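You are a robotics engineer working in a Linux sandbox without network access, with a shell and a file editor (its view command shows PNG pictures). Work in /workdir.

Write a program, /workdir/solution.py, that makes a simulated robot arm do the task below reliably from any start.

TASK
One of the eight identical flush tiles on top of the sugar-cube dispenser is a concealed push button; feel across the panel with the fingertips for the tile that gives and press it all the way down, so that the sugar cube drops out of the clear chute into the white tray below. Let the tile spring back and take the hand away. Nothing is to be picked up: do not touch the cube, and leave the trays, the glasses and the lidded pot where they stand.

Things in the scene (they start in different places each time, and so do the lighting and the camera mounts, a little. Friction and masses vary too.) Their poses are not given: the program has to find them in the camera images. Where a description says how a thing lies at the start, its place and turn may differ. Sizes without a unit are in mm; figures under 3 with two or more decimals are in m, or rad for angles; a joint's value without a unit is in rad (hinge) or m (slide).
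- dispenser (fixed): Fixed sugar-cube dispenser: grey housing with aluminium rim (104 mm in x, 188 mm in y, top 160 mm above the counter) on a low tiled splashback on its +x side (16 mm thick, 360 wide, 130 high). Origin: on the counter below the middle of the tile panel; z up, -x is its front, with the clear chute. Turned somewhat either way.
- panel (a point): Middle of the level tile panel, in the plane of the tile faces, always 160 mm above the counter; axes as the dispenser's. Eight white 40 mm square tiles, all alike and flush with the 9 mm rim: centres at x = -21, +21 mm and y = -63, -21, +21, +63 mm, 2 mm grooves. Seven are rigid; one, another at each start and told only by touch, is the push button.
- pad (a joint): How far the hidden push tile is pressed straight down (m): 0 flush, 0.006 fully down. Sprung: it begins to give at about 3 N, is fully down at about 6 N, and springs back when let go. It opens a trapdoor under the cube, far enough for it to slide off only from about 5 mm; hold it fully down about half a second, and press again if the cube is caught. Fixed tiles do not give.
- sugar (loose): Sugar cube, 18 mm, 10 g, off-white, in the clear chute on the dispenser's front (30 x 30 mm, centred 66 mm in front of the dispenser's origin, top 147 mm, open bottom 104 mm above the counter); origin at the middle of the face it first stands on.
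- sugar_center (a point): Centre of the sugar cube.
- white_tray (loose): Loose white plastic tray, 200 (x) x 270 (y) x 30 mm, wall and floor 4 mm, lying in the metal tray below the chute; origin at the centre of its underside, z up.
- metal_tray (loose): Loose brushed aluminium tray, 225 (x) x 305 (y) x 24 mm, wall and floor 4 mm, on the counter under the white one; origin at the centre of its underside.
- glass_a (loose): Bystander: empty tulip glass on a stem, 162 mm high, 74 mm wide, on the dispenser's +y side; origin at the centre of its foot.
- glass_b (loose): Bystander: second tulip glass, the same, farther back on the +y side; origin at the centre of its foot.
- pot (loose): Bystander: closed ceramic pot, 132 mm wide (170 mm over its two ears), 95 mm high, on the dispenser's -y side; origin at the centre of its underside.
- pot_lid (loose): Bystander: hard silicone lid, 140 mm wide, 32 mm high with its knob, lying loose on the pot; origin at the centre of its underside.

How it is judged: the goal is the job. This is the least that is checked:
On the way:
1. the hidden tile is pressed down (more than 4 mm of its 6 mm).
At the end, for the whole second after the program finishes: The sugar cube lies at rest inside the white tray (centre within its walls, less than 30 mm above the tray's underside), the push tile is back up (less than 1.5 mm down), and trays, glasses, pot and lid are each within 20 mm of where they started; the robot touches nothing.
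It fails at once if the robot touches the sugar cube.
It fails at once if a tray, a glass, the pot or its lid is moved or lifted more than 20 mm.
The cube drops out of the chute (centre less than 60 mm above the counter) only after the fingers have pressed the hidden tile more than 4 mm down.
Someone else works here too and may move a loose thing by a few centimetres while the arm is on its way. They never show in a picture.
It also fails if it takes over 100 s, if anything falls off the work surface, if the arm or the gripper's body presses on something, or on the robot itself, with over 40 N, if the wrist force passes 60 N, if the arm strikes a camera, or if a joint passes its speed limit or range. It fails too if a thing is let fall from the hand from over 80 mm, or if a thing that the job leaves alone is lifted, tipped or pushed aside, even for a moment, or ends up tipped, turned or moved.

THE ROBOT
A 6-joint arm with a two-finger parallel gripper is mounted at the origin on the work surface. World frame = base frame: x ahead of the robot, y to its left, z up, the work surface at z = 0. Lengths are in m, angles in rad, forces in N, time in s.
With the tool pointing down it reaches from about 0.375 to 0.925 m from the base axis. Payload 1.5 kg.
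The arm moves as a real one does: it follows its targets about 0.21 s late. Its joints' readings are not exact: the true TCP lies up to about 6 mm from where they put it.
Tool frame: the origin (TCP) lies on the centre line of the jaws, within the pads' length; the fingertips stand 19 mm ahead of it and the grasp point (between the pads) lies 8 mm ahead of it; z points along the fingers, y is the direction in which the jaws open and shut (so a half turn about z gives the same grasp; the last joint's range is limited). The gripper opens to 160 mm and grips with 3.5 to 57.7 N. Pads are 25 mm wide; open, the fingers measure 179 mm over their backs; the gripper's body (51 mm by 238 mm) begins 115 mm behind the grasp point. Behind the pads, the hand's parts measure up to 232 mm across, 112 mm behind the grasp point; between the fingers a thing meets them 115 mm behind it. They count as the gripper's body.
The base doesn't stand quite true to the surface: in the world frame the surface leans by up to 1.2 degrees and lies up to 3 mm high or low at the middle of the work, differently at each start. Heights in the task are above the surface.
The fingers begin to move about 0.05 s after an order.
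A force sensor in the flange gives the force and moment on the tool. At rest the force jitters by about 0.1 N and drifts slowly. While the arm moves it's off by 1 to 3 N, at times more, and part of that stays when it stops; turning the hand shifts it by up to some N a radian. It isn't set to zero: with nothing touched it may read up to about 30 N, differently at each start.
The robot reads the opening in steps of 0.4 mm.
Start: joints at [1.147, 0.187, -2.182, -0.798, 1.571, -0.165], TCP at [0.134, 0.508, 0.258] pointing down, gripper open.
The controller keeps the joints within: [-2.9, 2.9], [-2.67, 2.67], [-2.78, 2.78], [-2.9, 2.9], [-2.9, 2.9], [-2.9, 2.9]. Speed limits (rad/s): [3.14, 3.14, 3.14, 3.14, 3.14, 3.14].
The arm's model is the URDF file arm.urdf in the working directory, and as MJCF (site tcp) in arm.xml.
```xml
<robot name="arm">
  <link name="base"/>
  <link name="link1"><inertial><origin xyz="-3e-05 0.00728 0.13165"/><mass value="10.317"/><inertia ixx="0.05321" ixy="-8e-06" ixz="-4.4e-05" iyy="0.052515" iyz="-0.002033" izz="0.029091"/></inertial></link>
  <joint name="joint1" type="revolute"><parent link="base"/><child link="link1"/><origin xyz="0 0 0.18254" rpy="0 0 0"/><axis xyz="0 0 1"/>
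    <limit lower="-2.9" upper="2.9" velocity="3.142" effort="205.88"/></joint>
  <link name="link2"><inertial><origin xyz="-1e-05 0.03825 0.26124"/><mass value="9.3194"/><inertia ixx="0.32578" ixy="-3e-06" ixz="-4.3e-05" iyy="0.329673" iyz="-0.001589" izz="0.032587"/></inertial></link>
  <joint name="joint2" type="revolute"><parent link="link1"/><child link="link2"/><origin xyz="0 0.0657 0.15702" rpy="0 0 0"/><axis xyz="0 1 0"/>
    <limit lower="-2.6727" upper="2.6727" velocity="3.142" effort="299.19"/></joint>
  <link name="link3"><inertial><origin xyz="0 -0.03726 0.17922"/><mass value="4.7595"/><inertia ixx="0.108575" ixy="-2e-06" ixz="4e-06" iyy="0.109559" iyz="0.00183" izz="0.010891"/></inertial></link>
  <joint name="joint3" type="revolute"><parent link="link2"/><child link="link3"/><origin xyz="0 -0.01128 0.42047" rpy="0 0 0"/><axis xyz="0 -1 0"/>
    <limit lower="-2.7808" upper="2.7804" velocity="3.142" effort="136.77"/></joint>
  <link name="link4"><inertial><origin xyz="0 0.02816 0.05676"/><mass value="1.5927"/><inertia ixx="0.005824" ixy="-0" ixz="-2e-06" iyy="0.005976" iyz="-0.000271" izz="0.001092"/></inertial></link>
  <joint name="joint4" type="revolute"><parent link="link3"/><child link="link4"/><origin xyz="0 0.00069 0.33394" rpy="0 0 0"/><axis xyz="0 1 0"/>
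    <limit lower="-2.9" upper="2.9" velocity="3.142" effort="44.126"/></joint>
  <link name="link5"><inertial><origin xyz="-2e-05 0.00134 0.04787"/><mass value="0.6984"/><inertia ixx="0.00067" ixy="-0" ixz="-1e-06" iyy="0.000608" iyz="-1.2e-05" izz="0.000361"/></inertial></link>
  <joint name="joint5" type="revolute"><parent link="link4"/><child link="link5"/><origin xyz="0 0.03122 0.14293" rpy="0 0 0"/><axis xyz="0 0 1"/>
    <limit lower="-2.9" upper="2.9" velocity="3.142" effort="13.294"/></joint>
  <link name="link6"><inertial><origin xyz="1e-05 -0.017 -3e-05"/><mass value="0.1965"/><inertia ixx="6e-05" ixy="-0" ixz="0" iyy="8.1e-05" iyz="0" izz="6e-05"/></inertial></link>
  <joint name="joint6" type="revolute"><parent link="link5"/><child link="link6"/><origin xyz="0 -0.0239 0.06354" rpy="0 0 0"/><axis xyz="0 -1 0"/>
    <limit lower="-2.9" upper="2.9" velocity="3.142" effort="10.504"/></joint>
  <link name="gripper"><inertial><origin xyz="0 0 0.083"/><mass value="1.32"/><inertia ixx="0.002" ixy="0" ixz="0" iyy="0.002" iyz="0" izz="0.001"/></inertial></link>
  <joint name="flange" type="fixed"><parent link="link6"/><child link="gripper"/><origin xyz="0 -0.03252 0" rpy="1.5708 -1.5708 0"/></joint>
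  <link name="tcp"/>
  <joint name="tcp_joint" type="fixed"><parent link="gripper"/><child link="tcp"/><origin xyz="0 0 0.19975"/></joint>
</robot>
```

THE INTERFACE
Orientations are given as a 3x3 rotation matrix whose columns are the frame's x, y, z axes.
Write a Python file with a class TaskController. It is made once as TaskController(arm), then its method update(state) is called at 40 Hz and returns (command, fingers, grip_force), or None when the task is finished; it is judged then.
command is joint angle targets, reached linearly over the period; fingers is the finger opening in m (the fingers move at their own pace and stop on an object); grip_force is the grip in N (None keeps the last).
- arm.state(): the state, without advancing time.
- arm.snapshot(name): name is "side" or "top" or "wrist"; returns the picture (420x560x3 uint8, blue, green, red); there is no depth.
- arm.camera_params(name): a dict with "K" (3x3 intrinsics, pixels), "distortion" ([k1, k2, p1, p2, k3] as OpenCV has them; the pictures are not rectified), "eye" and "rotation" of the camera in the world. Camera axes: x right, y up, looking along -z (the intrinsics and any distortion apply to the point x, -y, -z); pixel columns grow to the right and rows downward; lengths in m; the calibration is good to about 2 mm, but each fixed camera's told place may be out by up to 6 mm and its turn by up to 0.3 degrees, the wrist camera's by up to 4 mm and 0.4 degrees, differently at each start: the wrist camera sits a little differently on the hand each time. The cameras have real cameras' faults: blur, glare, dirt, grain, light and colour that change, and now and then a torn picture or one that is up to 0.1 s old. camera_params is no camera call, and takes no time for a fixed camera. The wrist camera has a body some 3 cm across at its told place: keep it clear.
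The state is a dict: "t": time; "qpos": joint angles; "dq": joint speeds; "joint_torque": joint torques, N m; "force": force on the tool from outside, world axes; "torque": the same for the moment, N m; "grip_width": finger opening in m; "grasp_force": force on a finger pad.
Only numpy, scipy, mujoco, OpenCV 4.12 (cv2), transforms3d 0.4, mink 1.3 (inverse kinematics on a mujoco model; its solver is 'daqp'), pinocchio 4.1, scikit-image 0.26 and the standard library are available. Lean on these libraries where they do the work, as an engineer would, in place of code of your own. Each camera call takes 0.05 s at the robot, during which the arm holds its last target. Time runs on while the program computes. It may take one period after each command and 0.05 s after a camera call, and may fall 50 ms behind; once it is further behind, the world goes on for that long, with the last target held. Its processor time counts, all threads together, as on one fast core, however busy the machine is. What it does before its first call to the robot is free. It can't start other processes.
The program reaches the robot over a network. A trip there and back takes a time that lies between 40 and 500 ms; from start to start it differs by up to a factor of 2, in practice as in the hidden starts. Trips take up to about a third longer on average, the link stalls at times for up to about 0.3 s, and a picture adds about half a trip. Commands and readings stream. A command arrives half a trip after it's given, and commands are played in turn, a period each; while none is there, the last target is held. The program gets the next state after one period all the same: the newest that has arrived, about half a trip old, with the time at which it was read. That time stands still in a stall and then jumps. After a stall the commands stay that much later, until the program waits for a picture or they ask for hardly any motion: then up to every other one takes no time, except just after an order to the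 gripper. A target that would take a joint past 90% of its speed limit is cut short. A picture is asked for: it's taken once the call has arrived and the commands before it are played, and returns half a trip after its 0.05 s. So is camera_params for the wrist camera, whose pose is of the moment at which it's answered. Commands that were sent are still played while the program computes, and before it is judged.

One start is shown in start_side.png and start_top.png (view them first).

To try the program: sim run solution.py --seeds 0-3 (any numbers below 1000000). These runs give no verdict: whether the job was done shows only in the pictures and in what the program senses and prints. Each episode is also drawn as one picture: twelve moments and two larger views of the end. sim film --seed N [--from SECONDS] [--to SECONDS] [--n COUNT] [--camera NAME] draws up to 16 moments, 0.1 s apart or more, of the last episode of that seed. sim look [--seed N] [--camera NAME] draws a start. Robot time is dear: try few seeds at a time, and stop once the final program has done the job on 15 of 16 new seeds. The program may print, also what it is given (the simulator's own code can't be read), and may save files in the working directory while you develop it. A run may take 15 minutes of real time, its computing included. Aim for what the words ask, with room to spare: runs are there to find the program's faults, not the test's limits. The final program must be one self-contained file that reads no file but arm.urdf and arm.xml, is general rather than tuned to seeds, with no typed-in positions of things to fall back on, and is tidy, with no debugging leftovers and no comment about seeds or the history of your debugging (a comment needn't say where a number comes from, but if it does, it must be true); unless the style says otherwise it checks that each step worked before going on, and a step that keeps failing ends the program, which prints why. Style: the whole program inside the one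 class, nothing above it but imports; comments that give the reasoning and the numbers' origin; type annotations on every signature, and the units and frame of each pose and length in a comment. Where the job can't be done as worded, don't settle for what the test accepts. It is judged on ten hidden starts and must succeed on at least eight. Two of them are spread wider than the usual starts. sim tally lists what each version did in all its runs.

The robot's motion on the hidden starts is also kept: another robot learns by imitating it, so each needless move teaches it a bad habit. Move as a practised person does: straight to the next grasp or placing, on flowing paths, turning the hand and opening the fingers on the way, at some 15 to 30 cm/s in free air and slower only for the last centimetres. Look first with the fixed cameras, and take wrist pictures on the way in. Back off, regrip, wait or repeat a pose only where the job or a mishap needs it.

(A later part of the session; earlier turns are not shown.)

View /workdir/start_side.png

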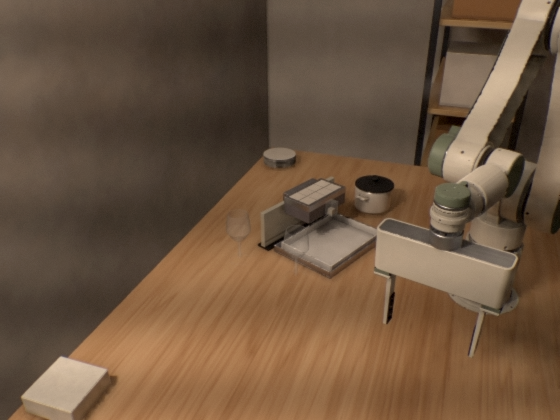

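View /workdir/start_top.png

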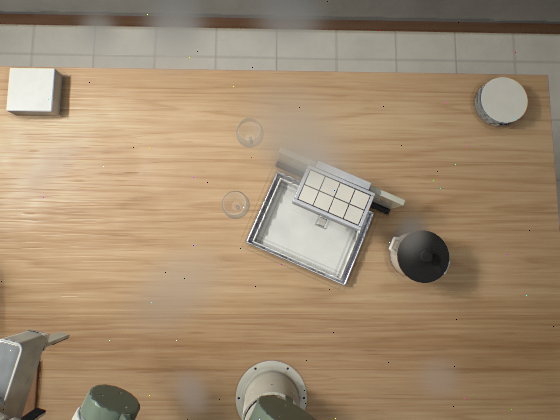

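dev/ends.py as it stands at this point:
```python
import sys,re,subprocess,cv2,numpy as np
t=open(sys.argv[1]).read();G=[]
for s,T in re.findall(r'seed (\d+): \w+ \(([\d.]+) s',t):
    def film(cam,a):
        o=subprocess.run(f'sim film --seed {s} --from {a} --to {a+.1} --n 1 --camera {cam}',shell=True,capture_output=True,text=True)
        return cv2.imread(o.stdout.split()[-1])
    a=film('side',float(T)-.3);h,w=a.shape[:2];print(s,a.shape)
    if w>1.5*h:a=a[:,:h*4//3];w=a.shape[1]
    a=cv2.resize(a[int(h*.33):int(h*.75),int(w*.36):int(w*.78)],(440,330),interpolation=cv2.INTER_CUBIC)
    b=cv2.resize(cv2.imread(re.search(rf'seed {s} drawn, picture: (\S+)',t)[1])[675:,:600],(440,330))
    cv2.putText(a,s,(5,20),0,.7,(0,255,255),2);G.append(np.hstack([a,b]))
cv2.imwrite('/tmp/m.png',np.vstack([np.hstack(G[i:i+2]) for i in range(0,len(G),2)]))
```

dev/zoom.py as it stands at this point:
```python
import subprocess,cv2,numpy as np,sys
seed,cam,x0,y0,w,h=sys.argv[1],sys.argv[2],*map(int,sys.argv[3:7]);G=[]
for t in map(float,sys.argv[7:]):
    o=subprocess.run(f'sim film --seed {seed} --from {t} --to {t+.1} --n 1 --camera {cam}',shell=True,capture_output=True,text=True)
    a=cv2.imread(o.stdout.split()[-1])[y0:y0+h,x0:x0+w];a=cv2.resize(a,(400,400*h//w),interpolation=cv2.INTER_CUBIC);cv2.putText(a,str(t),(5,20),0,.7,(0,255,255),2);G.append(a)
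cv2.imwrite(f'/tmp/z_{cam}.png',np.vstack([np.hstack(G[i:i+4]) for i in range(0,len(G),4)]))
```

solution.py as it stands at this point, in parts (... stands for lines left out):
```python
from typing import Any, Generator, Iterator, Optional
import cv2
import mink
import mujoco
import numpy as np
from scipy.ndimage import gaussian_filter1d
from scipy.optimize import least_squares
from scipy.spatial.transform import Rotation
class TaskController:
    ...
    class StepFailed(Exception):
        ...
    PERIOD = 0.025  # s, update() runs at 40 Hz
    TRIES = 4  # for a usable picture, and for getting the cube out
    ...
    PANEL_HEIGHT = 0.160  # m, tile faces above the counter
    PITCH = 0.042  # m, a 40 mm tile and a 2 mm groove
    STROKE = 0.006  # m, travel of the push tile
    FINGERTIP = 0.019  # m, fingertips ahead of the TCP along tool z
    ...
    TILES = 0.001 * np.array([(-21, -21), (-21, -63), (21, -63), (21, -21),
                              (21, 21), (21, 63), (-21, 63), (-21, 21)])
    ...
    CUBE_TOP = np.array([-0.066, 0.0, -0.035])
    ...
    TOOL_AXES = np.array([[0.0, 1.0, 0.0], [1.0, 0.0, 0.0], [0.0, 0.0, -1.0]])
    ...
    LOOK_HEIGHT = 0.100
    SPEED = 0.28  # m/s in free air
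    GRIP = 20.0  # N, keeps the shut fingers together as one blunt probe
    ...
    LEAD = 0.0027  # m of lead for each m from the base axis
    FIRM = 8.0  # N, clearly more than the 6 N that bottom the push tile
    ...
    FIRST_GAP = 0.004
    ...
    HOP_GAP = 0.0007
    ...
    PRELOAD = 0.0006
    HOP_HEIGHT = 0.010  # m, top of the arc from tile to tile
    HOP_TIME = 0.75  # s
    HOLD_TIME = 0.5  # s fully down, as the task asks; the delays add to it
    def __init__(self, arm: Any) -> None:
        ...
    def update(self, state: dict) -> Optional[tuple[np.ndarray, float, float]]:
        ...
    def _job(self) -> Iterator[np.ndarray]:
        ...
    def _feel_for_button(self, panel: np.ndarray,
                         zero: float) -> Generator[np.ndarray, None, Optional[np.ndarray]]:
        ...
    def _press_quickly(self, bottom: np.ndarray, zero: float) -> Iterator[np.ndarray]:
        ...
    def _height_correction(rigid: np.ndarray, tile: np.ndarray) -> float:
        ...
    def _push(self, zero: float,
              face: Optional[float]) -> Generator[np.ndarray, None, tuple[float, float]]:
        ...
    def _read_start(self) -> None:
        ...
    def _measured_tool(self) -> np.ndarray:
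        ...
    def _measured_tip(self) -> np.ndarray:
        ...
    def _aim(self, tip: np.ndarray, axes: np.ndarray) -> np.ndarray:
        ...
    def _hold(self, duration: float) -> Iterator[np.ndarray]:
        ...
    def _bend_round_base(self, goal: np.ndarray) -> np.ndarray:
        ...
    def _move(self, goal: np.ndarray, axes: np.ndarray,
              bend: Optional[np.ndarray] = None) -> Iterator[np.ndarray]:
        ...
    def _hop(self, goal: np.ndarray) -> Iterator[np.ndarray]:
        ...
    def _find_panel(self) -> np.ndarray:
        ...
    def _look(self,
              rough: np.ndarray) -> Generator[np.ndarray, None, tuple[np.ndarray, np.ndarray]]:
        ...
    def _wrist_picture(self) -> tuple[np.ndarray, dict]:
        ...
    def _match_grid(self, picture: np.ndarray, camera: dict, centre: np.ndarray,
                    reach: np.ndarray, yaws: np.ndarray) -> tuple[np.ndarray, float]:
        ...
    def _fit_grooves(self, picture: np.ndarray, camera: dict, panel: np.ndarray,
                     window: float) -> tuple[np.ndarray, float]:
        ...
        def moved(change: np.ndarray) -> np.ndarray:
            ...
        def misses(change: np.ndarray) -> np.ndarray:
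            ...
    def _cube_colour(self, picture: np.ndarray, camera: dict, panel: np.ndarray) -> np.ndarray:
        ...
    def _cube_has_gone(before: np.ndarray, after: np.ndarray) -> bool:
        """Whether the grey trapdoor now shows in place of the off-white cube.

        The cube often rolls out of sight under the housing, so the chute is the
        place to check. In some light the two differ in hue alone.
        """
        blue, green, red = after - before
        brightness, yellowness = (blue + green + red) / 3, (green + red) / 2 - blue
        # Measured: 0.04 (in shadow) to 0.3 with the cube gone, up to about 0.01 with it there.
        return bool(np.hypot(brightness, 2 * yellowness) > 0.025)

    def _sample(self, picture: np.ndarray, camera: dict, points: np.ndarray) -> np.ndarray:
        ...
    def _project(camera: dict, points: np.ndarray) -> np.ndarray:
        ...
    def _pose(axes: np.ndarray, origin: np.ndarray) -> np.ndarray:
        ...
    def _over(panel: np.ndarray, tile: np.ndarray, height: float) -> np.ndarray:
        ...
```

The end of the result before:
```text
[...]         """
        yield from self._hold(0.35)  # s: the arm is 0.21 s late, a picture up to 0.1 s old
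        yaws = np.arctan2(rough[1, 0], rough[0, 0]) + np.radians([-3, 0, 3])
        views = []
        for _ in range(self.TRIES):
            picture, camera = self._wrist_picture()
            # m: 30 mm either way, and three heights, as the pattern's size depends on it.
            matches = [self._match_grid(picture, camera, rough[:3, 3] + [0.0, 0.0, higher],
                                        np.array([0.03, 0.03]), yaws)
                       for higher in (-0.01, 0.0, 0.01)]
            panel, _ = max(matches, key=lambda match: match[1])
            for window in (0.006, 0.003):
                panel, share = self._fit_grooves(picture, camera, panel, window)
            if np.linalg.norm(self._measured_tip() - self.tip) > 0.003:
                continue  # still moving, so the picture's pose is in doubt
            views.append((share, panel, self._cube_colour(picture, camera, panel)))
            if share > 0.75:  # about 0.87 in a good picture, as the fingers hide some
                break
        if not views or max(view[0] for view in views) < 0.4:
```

```bash
cd /workdir; sim run solution.py --seeds 200-207 > /tmp/r1.txt; grep -v drawn /tmp/r1.txt | grep -v printed; python3 dev/ends.py /tmp/r1.txt >/dev/null
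```

View /tmp/m.png

```text
seed 200: ran (26.67 s, 0.18 s of it while the program computed)
  peaks (forces smoothed over 0.04 s; joint_speed as a share of its limit): {'wrist_N': 27.08, 'joint_speed': 0.26}
    Done: the cube has left the chute.
seed 201: ran (29.12 s, 0.18 s of it while the program computed)
  peaks (forces smoothed over 0.04 s; joint_speed as a share of its limit): {'wrist_N': 20.93, 'joint_speed': 0.2}
    Done: the cube has left the chute.
seed 202: ran (13.02 s, 0.18 s of it while the program computed)
  peaks (forces smoothed over 0.04 s; joint_speed as a share of its limit): {'wrist_N': 23.73, 'joint_speed': 0.28}
    Done: the cube has left the chute.
seed 203: ran (17.67 s, 0.19 s of it while the program computed)
  peaks (forces smoothed over 0.04 s; joint_speed as a share of its limit): {'wrist_N': 25.52, 'joint_speed': 0.27}
    Done: the cube has left the chute.
seed 204: ran (22.18 s, 0.17 s of it while the program computed)
  peaks (forces smoothed over 0.04 s; joint_speed as a share of its limit): {'wrist_N': 21.12, 'joint_speed': 0.25}
    Done: the cube has left the chute.
seed 205: ran (25.81 s, 0.17 s of it while the program computed)
  peaks (forces smoothed over 0.04 s; joint_speed as a share of its limit): {'wrist_N': 23.53, 'joint_speed': 0.22}
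    Done: the cube has left the chute.
seed 206: ran (19.27 s, 0.17 s of it while the program computed)
  peaks (forces smoothed over 0.04 s; joint_speed as a share of its limit): {'wrist_N': 23.86, 'joint_speed': 0.2}
    Done: the cube has left the chute.
seed 207: ran (20.49 s, 0.17 s of it while the program computed)
  peaks (forces smoothed over 0.04 s; joint_speed as a share of its limit): {'wrist_N': 25.27, 'joint_speed': 0.25}
    Done: the cube has left the chute.
8 run
```

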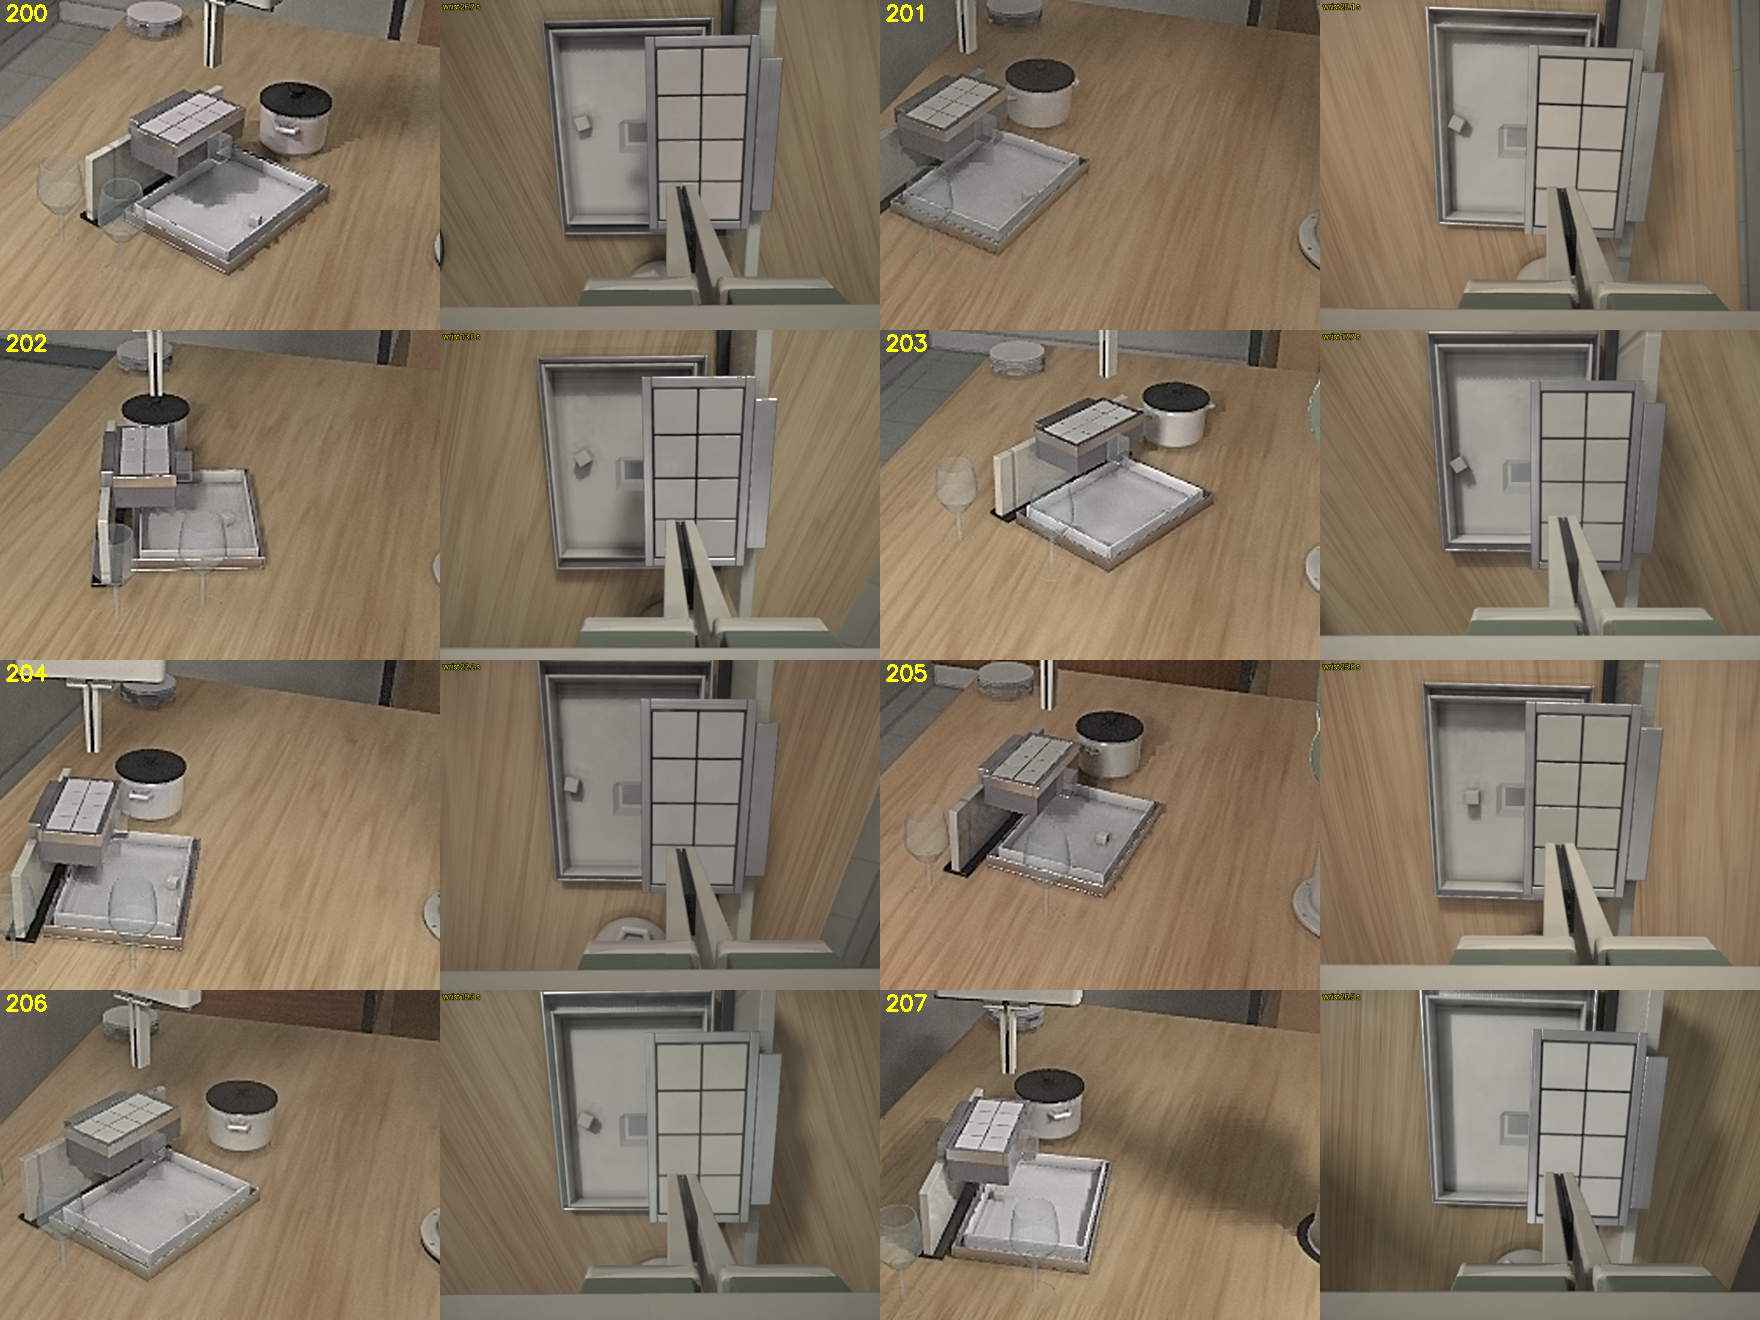

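```bash
cd /workdir; python3 dev/zoom.py 207 side 235 200 120 110 10 15.8 16.1 16.3 16.5 16.8 17.5 20.2; sim run solution.py --seeds 208-215 > /tmp/r2.txt; grep -v drawn /tmp/r2.txt | grep -v printed; python3 dev/ends.py /tmp/r2.txt >/dev/null
```

View /tmp/z_side.png

View /tmp/m.png

```text
seed 208: ran (23.99 s, 0.16 s of it while the program computed)
  peaks (forces smoothed over 0.04 s; joint_speed as a share of its limit): {'wrist_N': 22.95, 'joint_speed': 0.23}
    Done: the cube has left the chute.
seed 209: ran (18.07 s, 0.18 s of it while the program computed)
  peaks (forces smoothed over 0.04 s; joint_speed as a share of its limit): {'wrist_N': 23.22, 'joint_speed': 0.2}
    Done: the cube has left the chute.
seed 210: ran (23.96 s, 0.17 s of it while the program computed)
  peaks (forces smoothed over 0.04 s; joint_speed as a share of its limit): {'wrist_N': 25.21, 'joint_speed': 0.26}
    Done: the cube has left the chute.
seed 211: ran (21.17 s, 0.17 s of it while the program computed)
  peaks (forces smoothed over 0.04 s; joint_speed as a share of its limit): {'wrist_N': 34.87, 'joint_speed': 0.25}
    Done: the cube has left the chute.
seed 212: ran (28.73 s, 0.19 s of it while the program computed)
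  peaks (forces smoothed over 0.04 s; joint_speed as a share of its limit): {'wrist_N': 28.89, 'joint_speed': 0.28}
    The cube is still in the chute.
    Done: the cube has left the chute.
seed 213: ran (34.4 s, 0.17 s of it while the program computed)
  peaks (forces smoothed over 0.04 s; joint_speed as a share of its limit): {'wrist_N': 27.17, 'joint_speed': 0.23}
    The cube is still in the chute.
    Done: the cube has left the chute.
seed 214: ran (15.61 s, 0.17 s of it while the program computed)
  peaks (forces smoothed over 0.04 s; joint_speed as a share of its limit): {'wrist_N': 25.23, 'joint_speed': 0.27}
    Done: the cube has left the chute.
seed 215: ran (19.47 s, 0.17 s of it while the program computed)
  peaks (forces smoothed over 0.04 s; joint_speed as a share of its limit): {'wrist_N': 23.75, 'joint_speed': 0.32}
    Done: the cube has left the chute.
8 run
```

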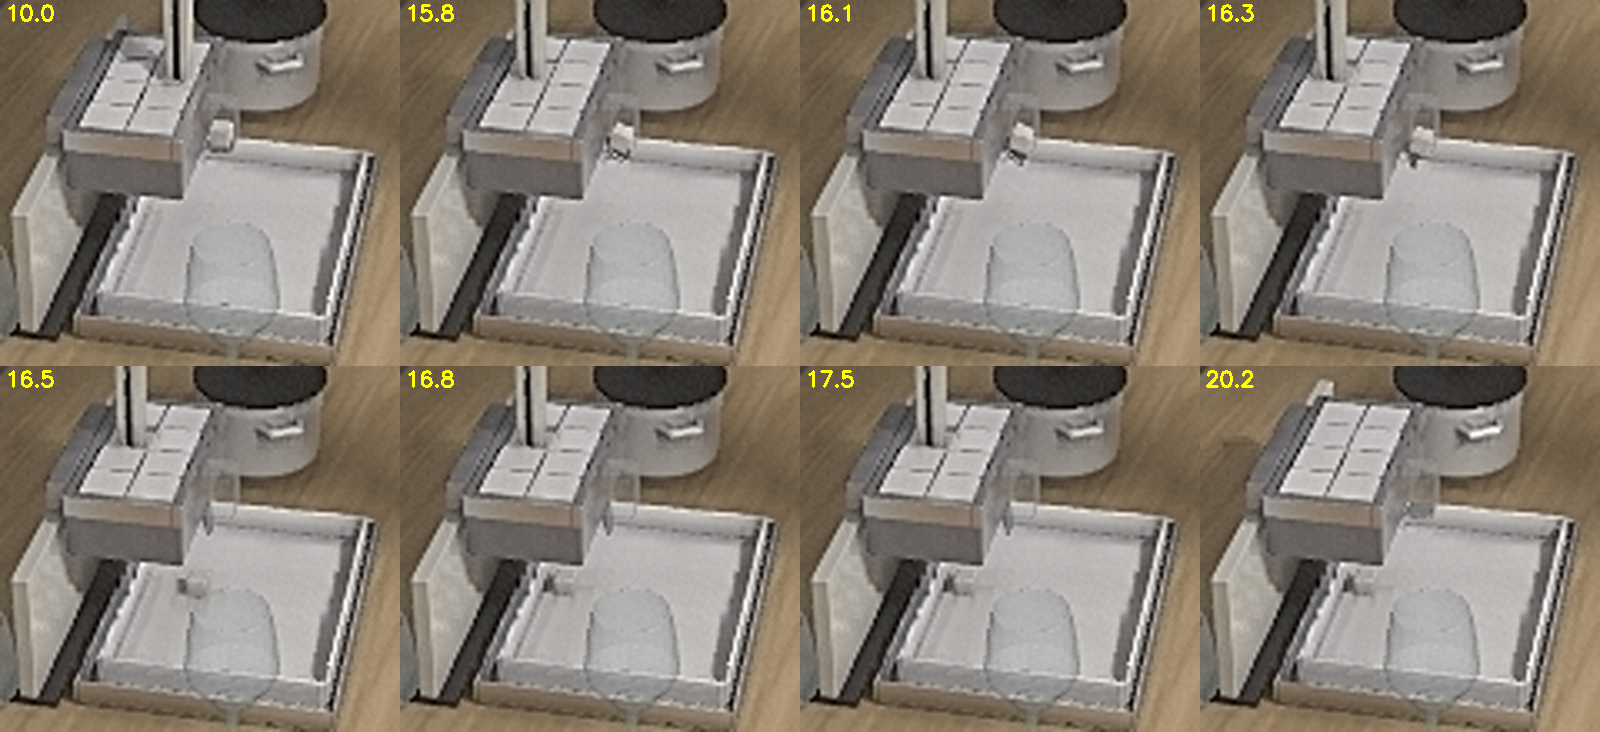

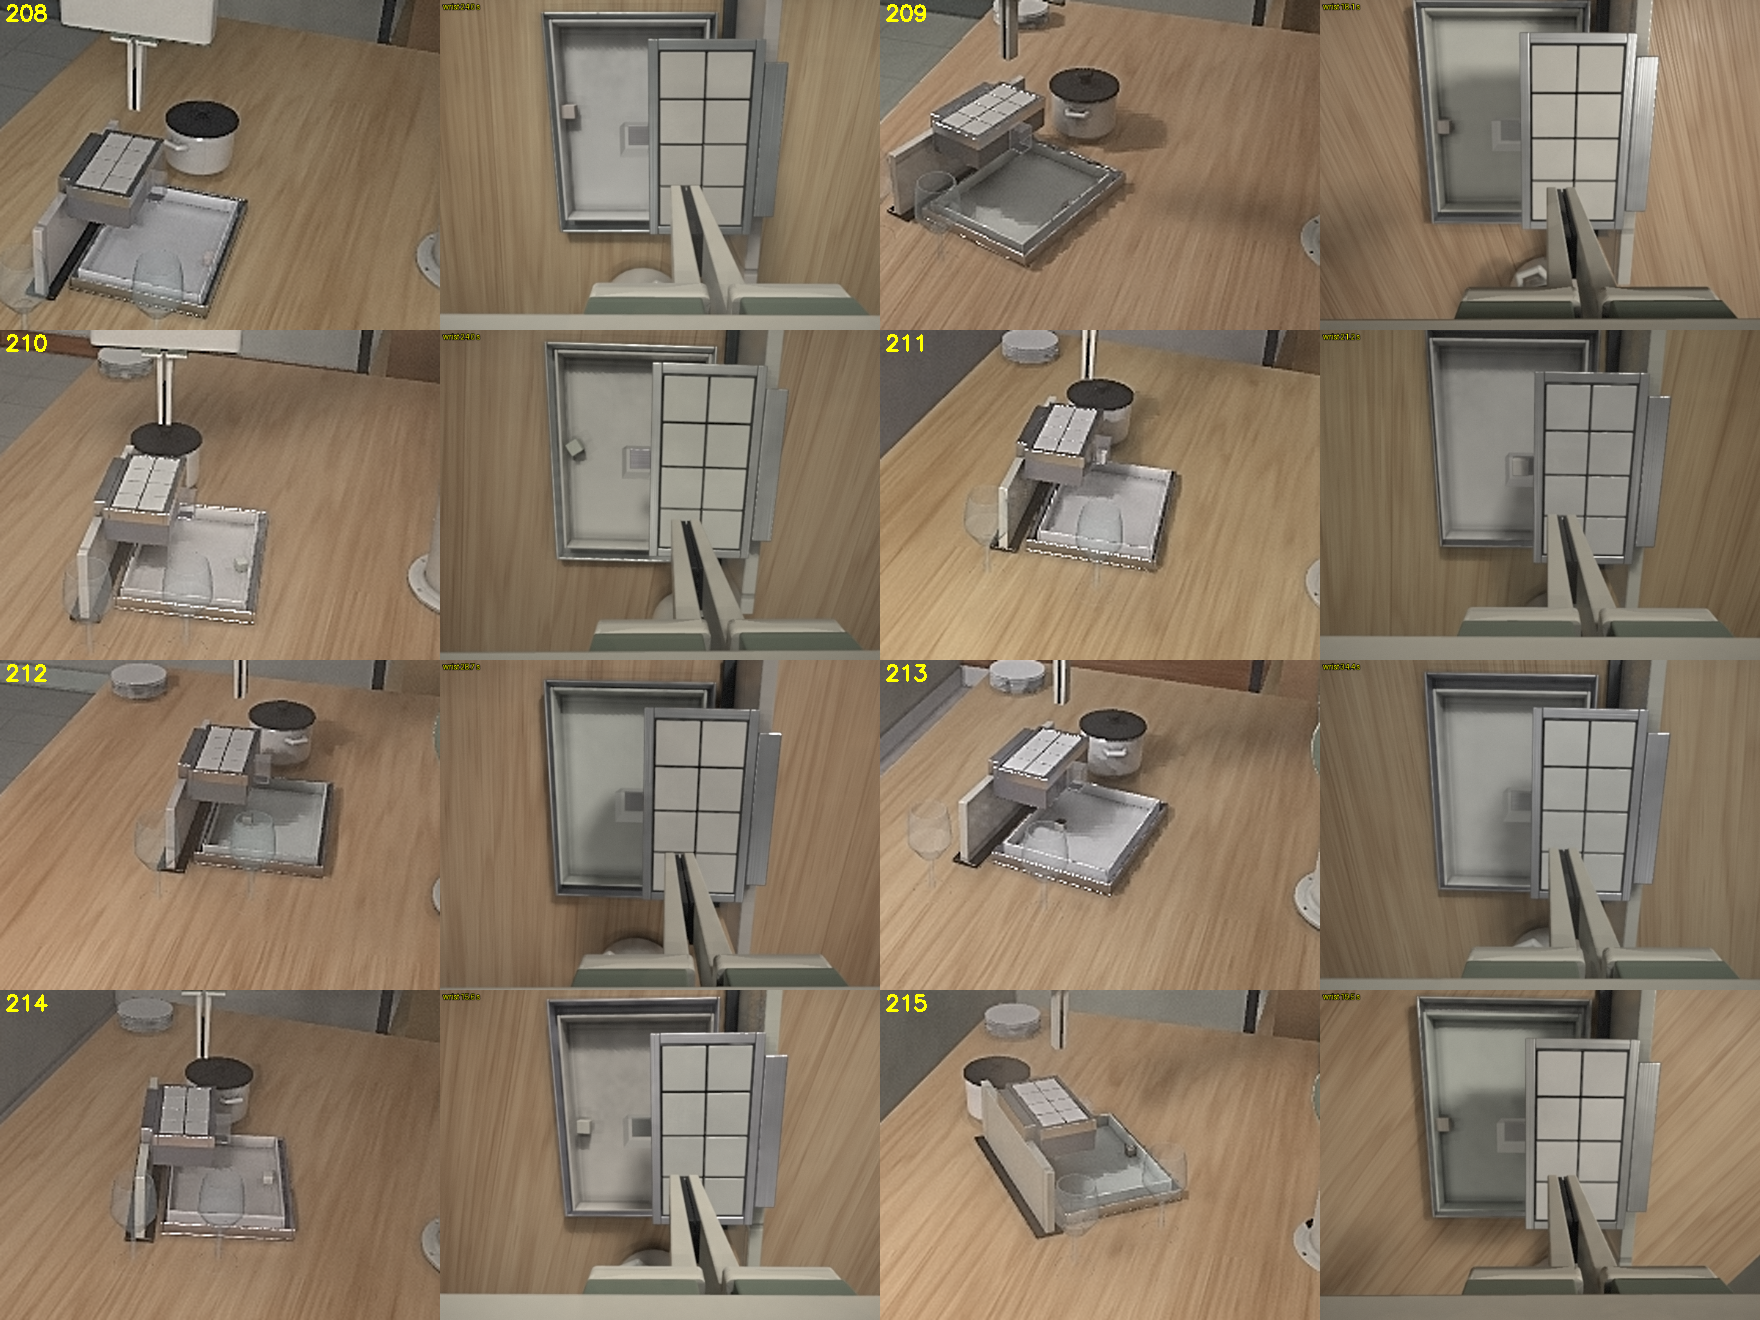

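```bash
cd /workdir; python3 dev/zoom.py 211 side 275 195 100 95 10 16.5 17.0 17.4 17.8 18.3 19 20.9; cp /tmp/z_side.png /tmp/a.png;  python3 dev/zoom.py 212 side 305 185 100 95 10 19.5 21.5 24.2 24.5 24.8 25.3 28.4; python3 -c "
import cv2,numpy as np;cv2.imwrite('/tmp/z.png',np.vstack([cv2.imread('/tmp/a.png'),cv2.imread('/tmp/z_side.png')]))"
```

View /tmp/z.png

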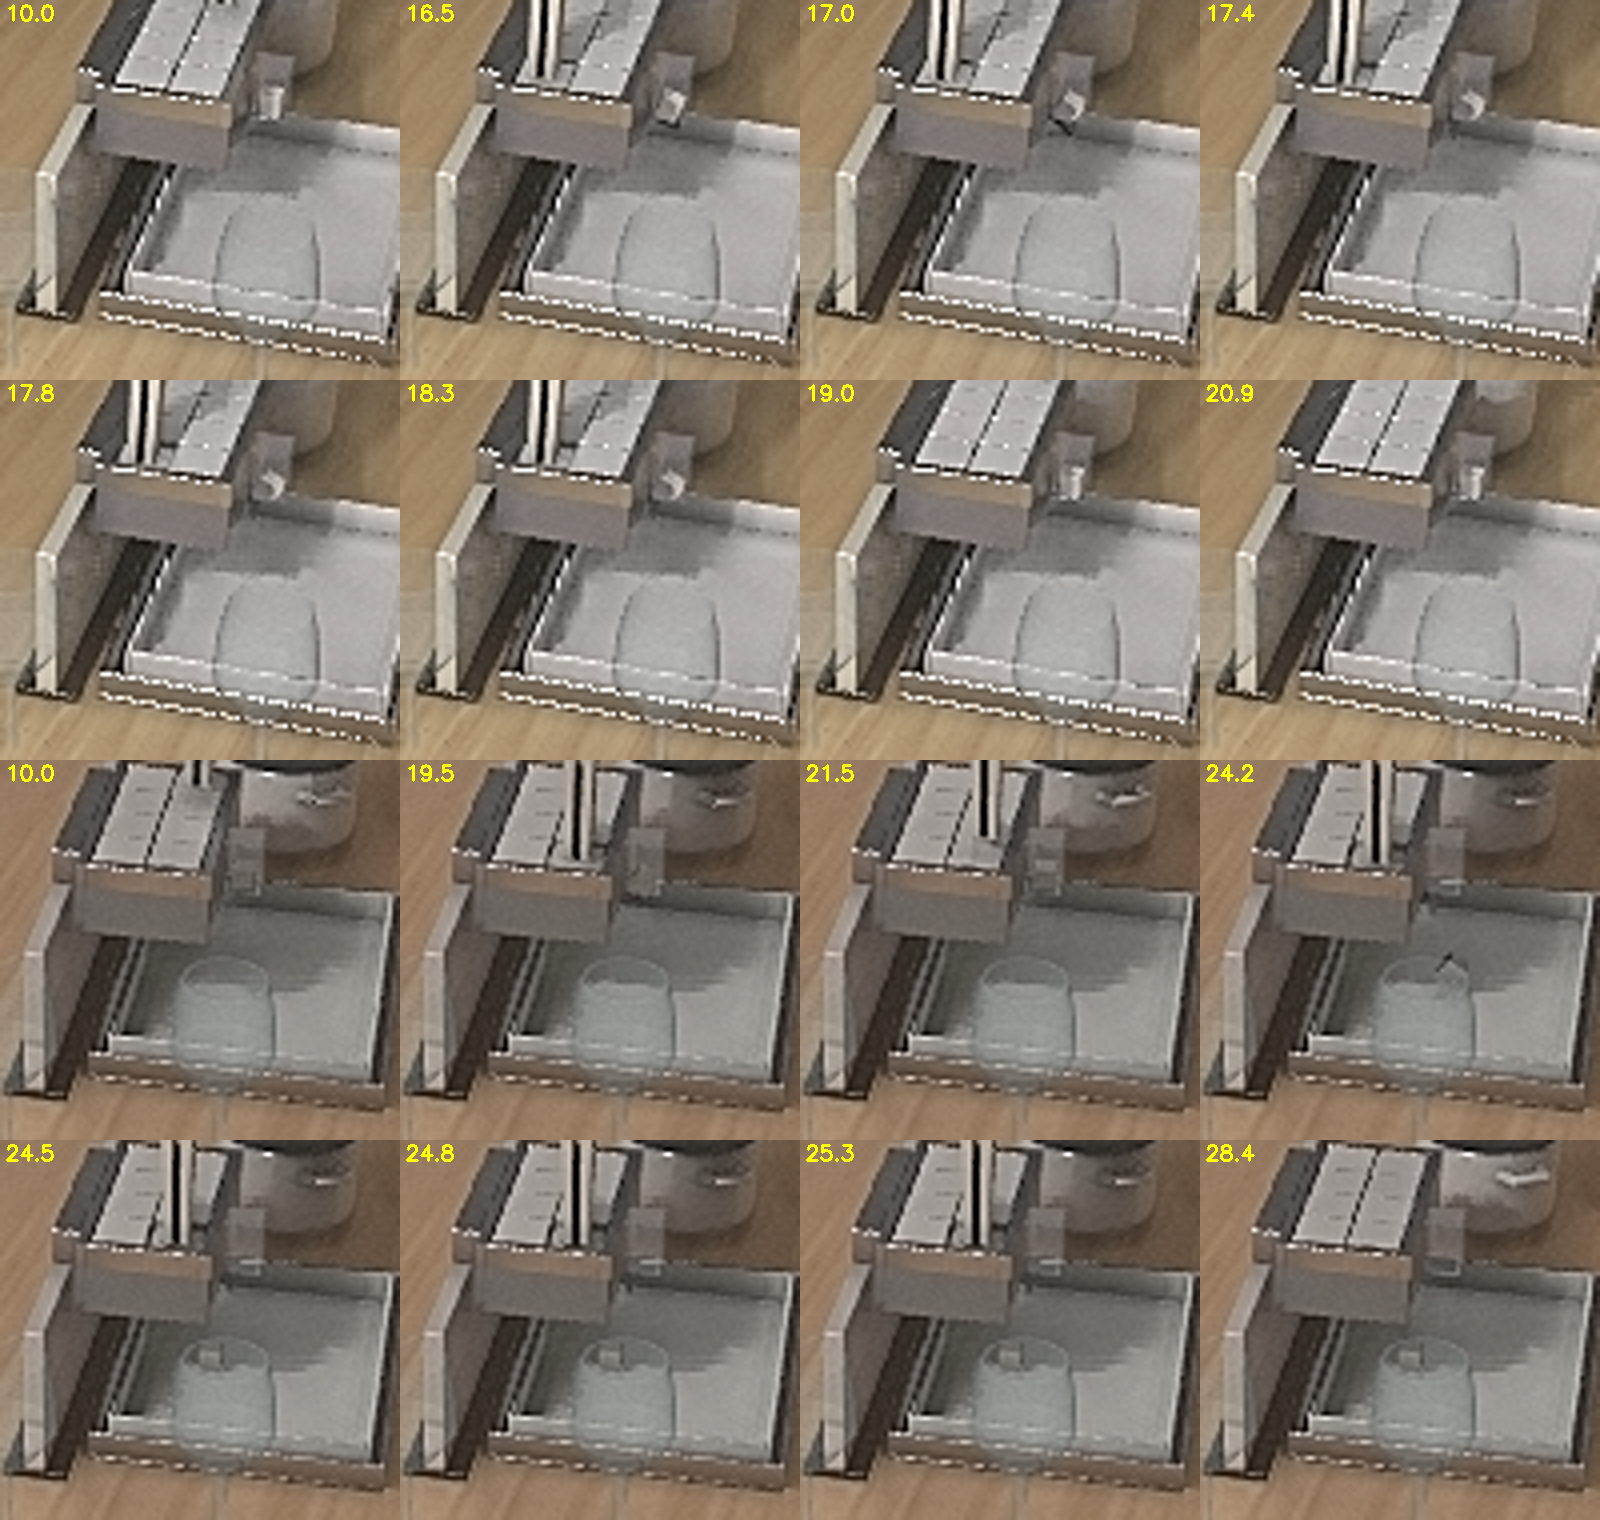

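```bash
cd /workdir; python3 dev/zoom.py 211 wrist 225 140 90 90 4.9 5.1 20.7 20.9; sim tally; cmp <(head -c $(stat -c%s solution.py) solution.py) solution.py; grep -n -i "seed\|debug" solution.py; grep -n "print(" solution.py
```

View /tmp/z_wrist.png

```text
version 1, dev/peek.py: 1 runs, on seeds 1; peak wrist force 0 N, highest fall 0 mm, largest shift of a thing to be left alone 0 mm
version 2, dev/exp.py: 1 runs, on seeds 1; peak wrist force 30 N, highest fall 0 mm, largest shift of a thing to be left alone 0 mm
version 3, dev/logged.py: 3 runs, on seeds 1-3; peak wrist force 22 N, highest fall 66 mm, largest shift of a thing to be left alone 0 mm
version 4, dev/logged.py: 4 runs, on seeds 4-7; peak wrist force 24 N, highest fall 60 mm, largest shift of a thing to be left alone 0 mm
version 5, dev/jab.py: 1 runs, on seeds 2; peak wrist force 27 N, highest fall 58 mm, largest shift of a thing to be left alone 0 mm
version 6, dev/jab.py: 1 runs, on seeds 2; peak wrist force 28 N, highest fall 64 mm, largest shift of a thing to be left alone 0 mm
version 7, solution.py: 16 runs, on seeds 100-115; peak wrist force 44 N, highest fall 59 mm, largest shift of a thing to be left alone 0 mm
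version 8, dev/logged.py: 2 runs, on seeds 110,114; peak wrist force 45 N, highest fall 55 mm, largest shift of a thing to be left alone 0 mm
version 9, dev/logged.py: 2 runs, on seeds 110,114; peak wrist force 31 N, highest fall 62 mm, largest shift of a thing to be left alone 0 mm
version 10, solution.py as it stands: 16 runs, on seeds 200-215; peak wrist force 35 N, highest fall 61 mm, largest shift of a thing to be left alone 0 mm
92:            print(f"Giving up: {failure}.")
119:                print("Done: the cube has left the chute.")
121:            print("No tile gave." if bottom is None else "The cube is still in the chute.")
```

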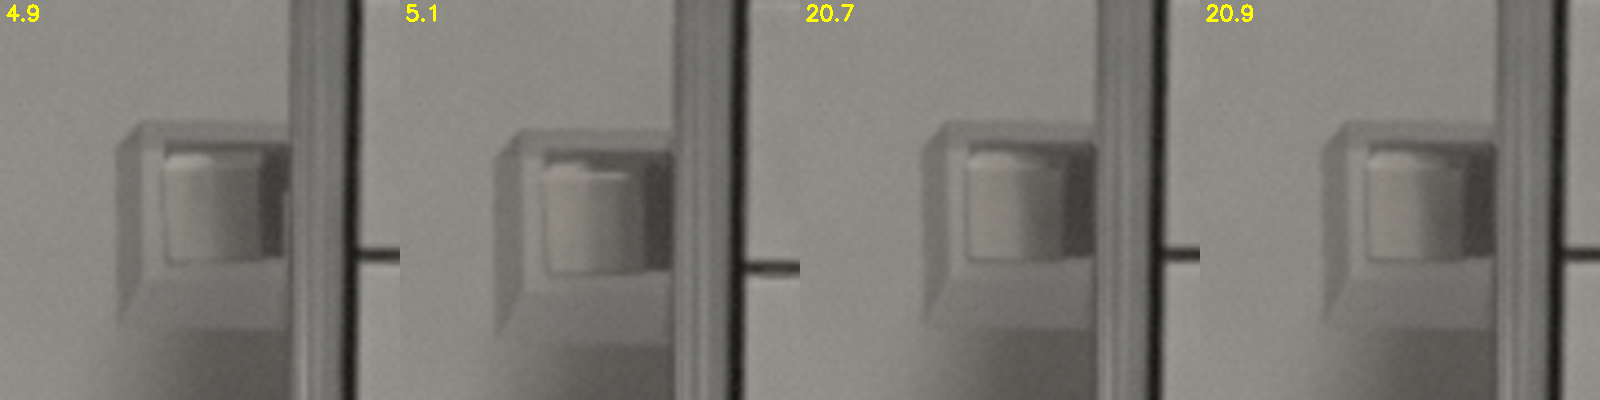

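```bash
cd /workdir; cp solution.py dev/tested.py; python3 - <<'E'
import ast
s=open('solution.py').read()
a="        # Measured: 0.04 (in shadow) to 0.3 with the cube gone, up to about 0.01 with it there.\n"
assert s.count(a)==1
s=s.replace(a,"""        # Measured: 0.04 (in shadow) to 0.3 with the cube gone, about 0.01 with it there in
        # even light. A shadow's edge that shifts on the cube's top can pass for its absence.
""")
open('solution.py','w').write(s)
print('code identical to the tested version:',ast.dump(ast.parse(s))==ast.dump(ast.parse(open('dev/tested.py').read())))
E
```

```text
code identical to the tested version: True
```

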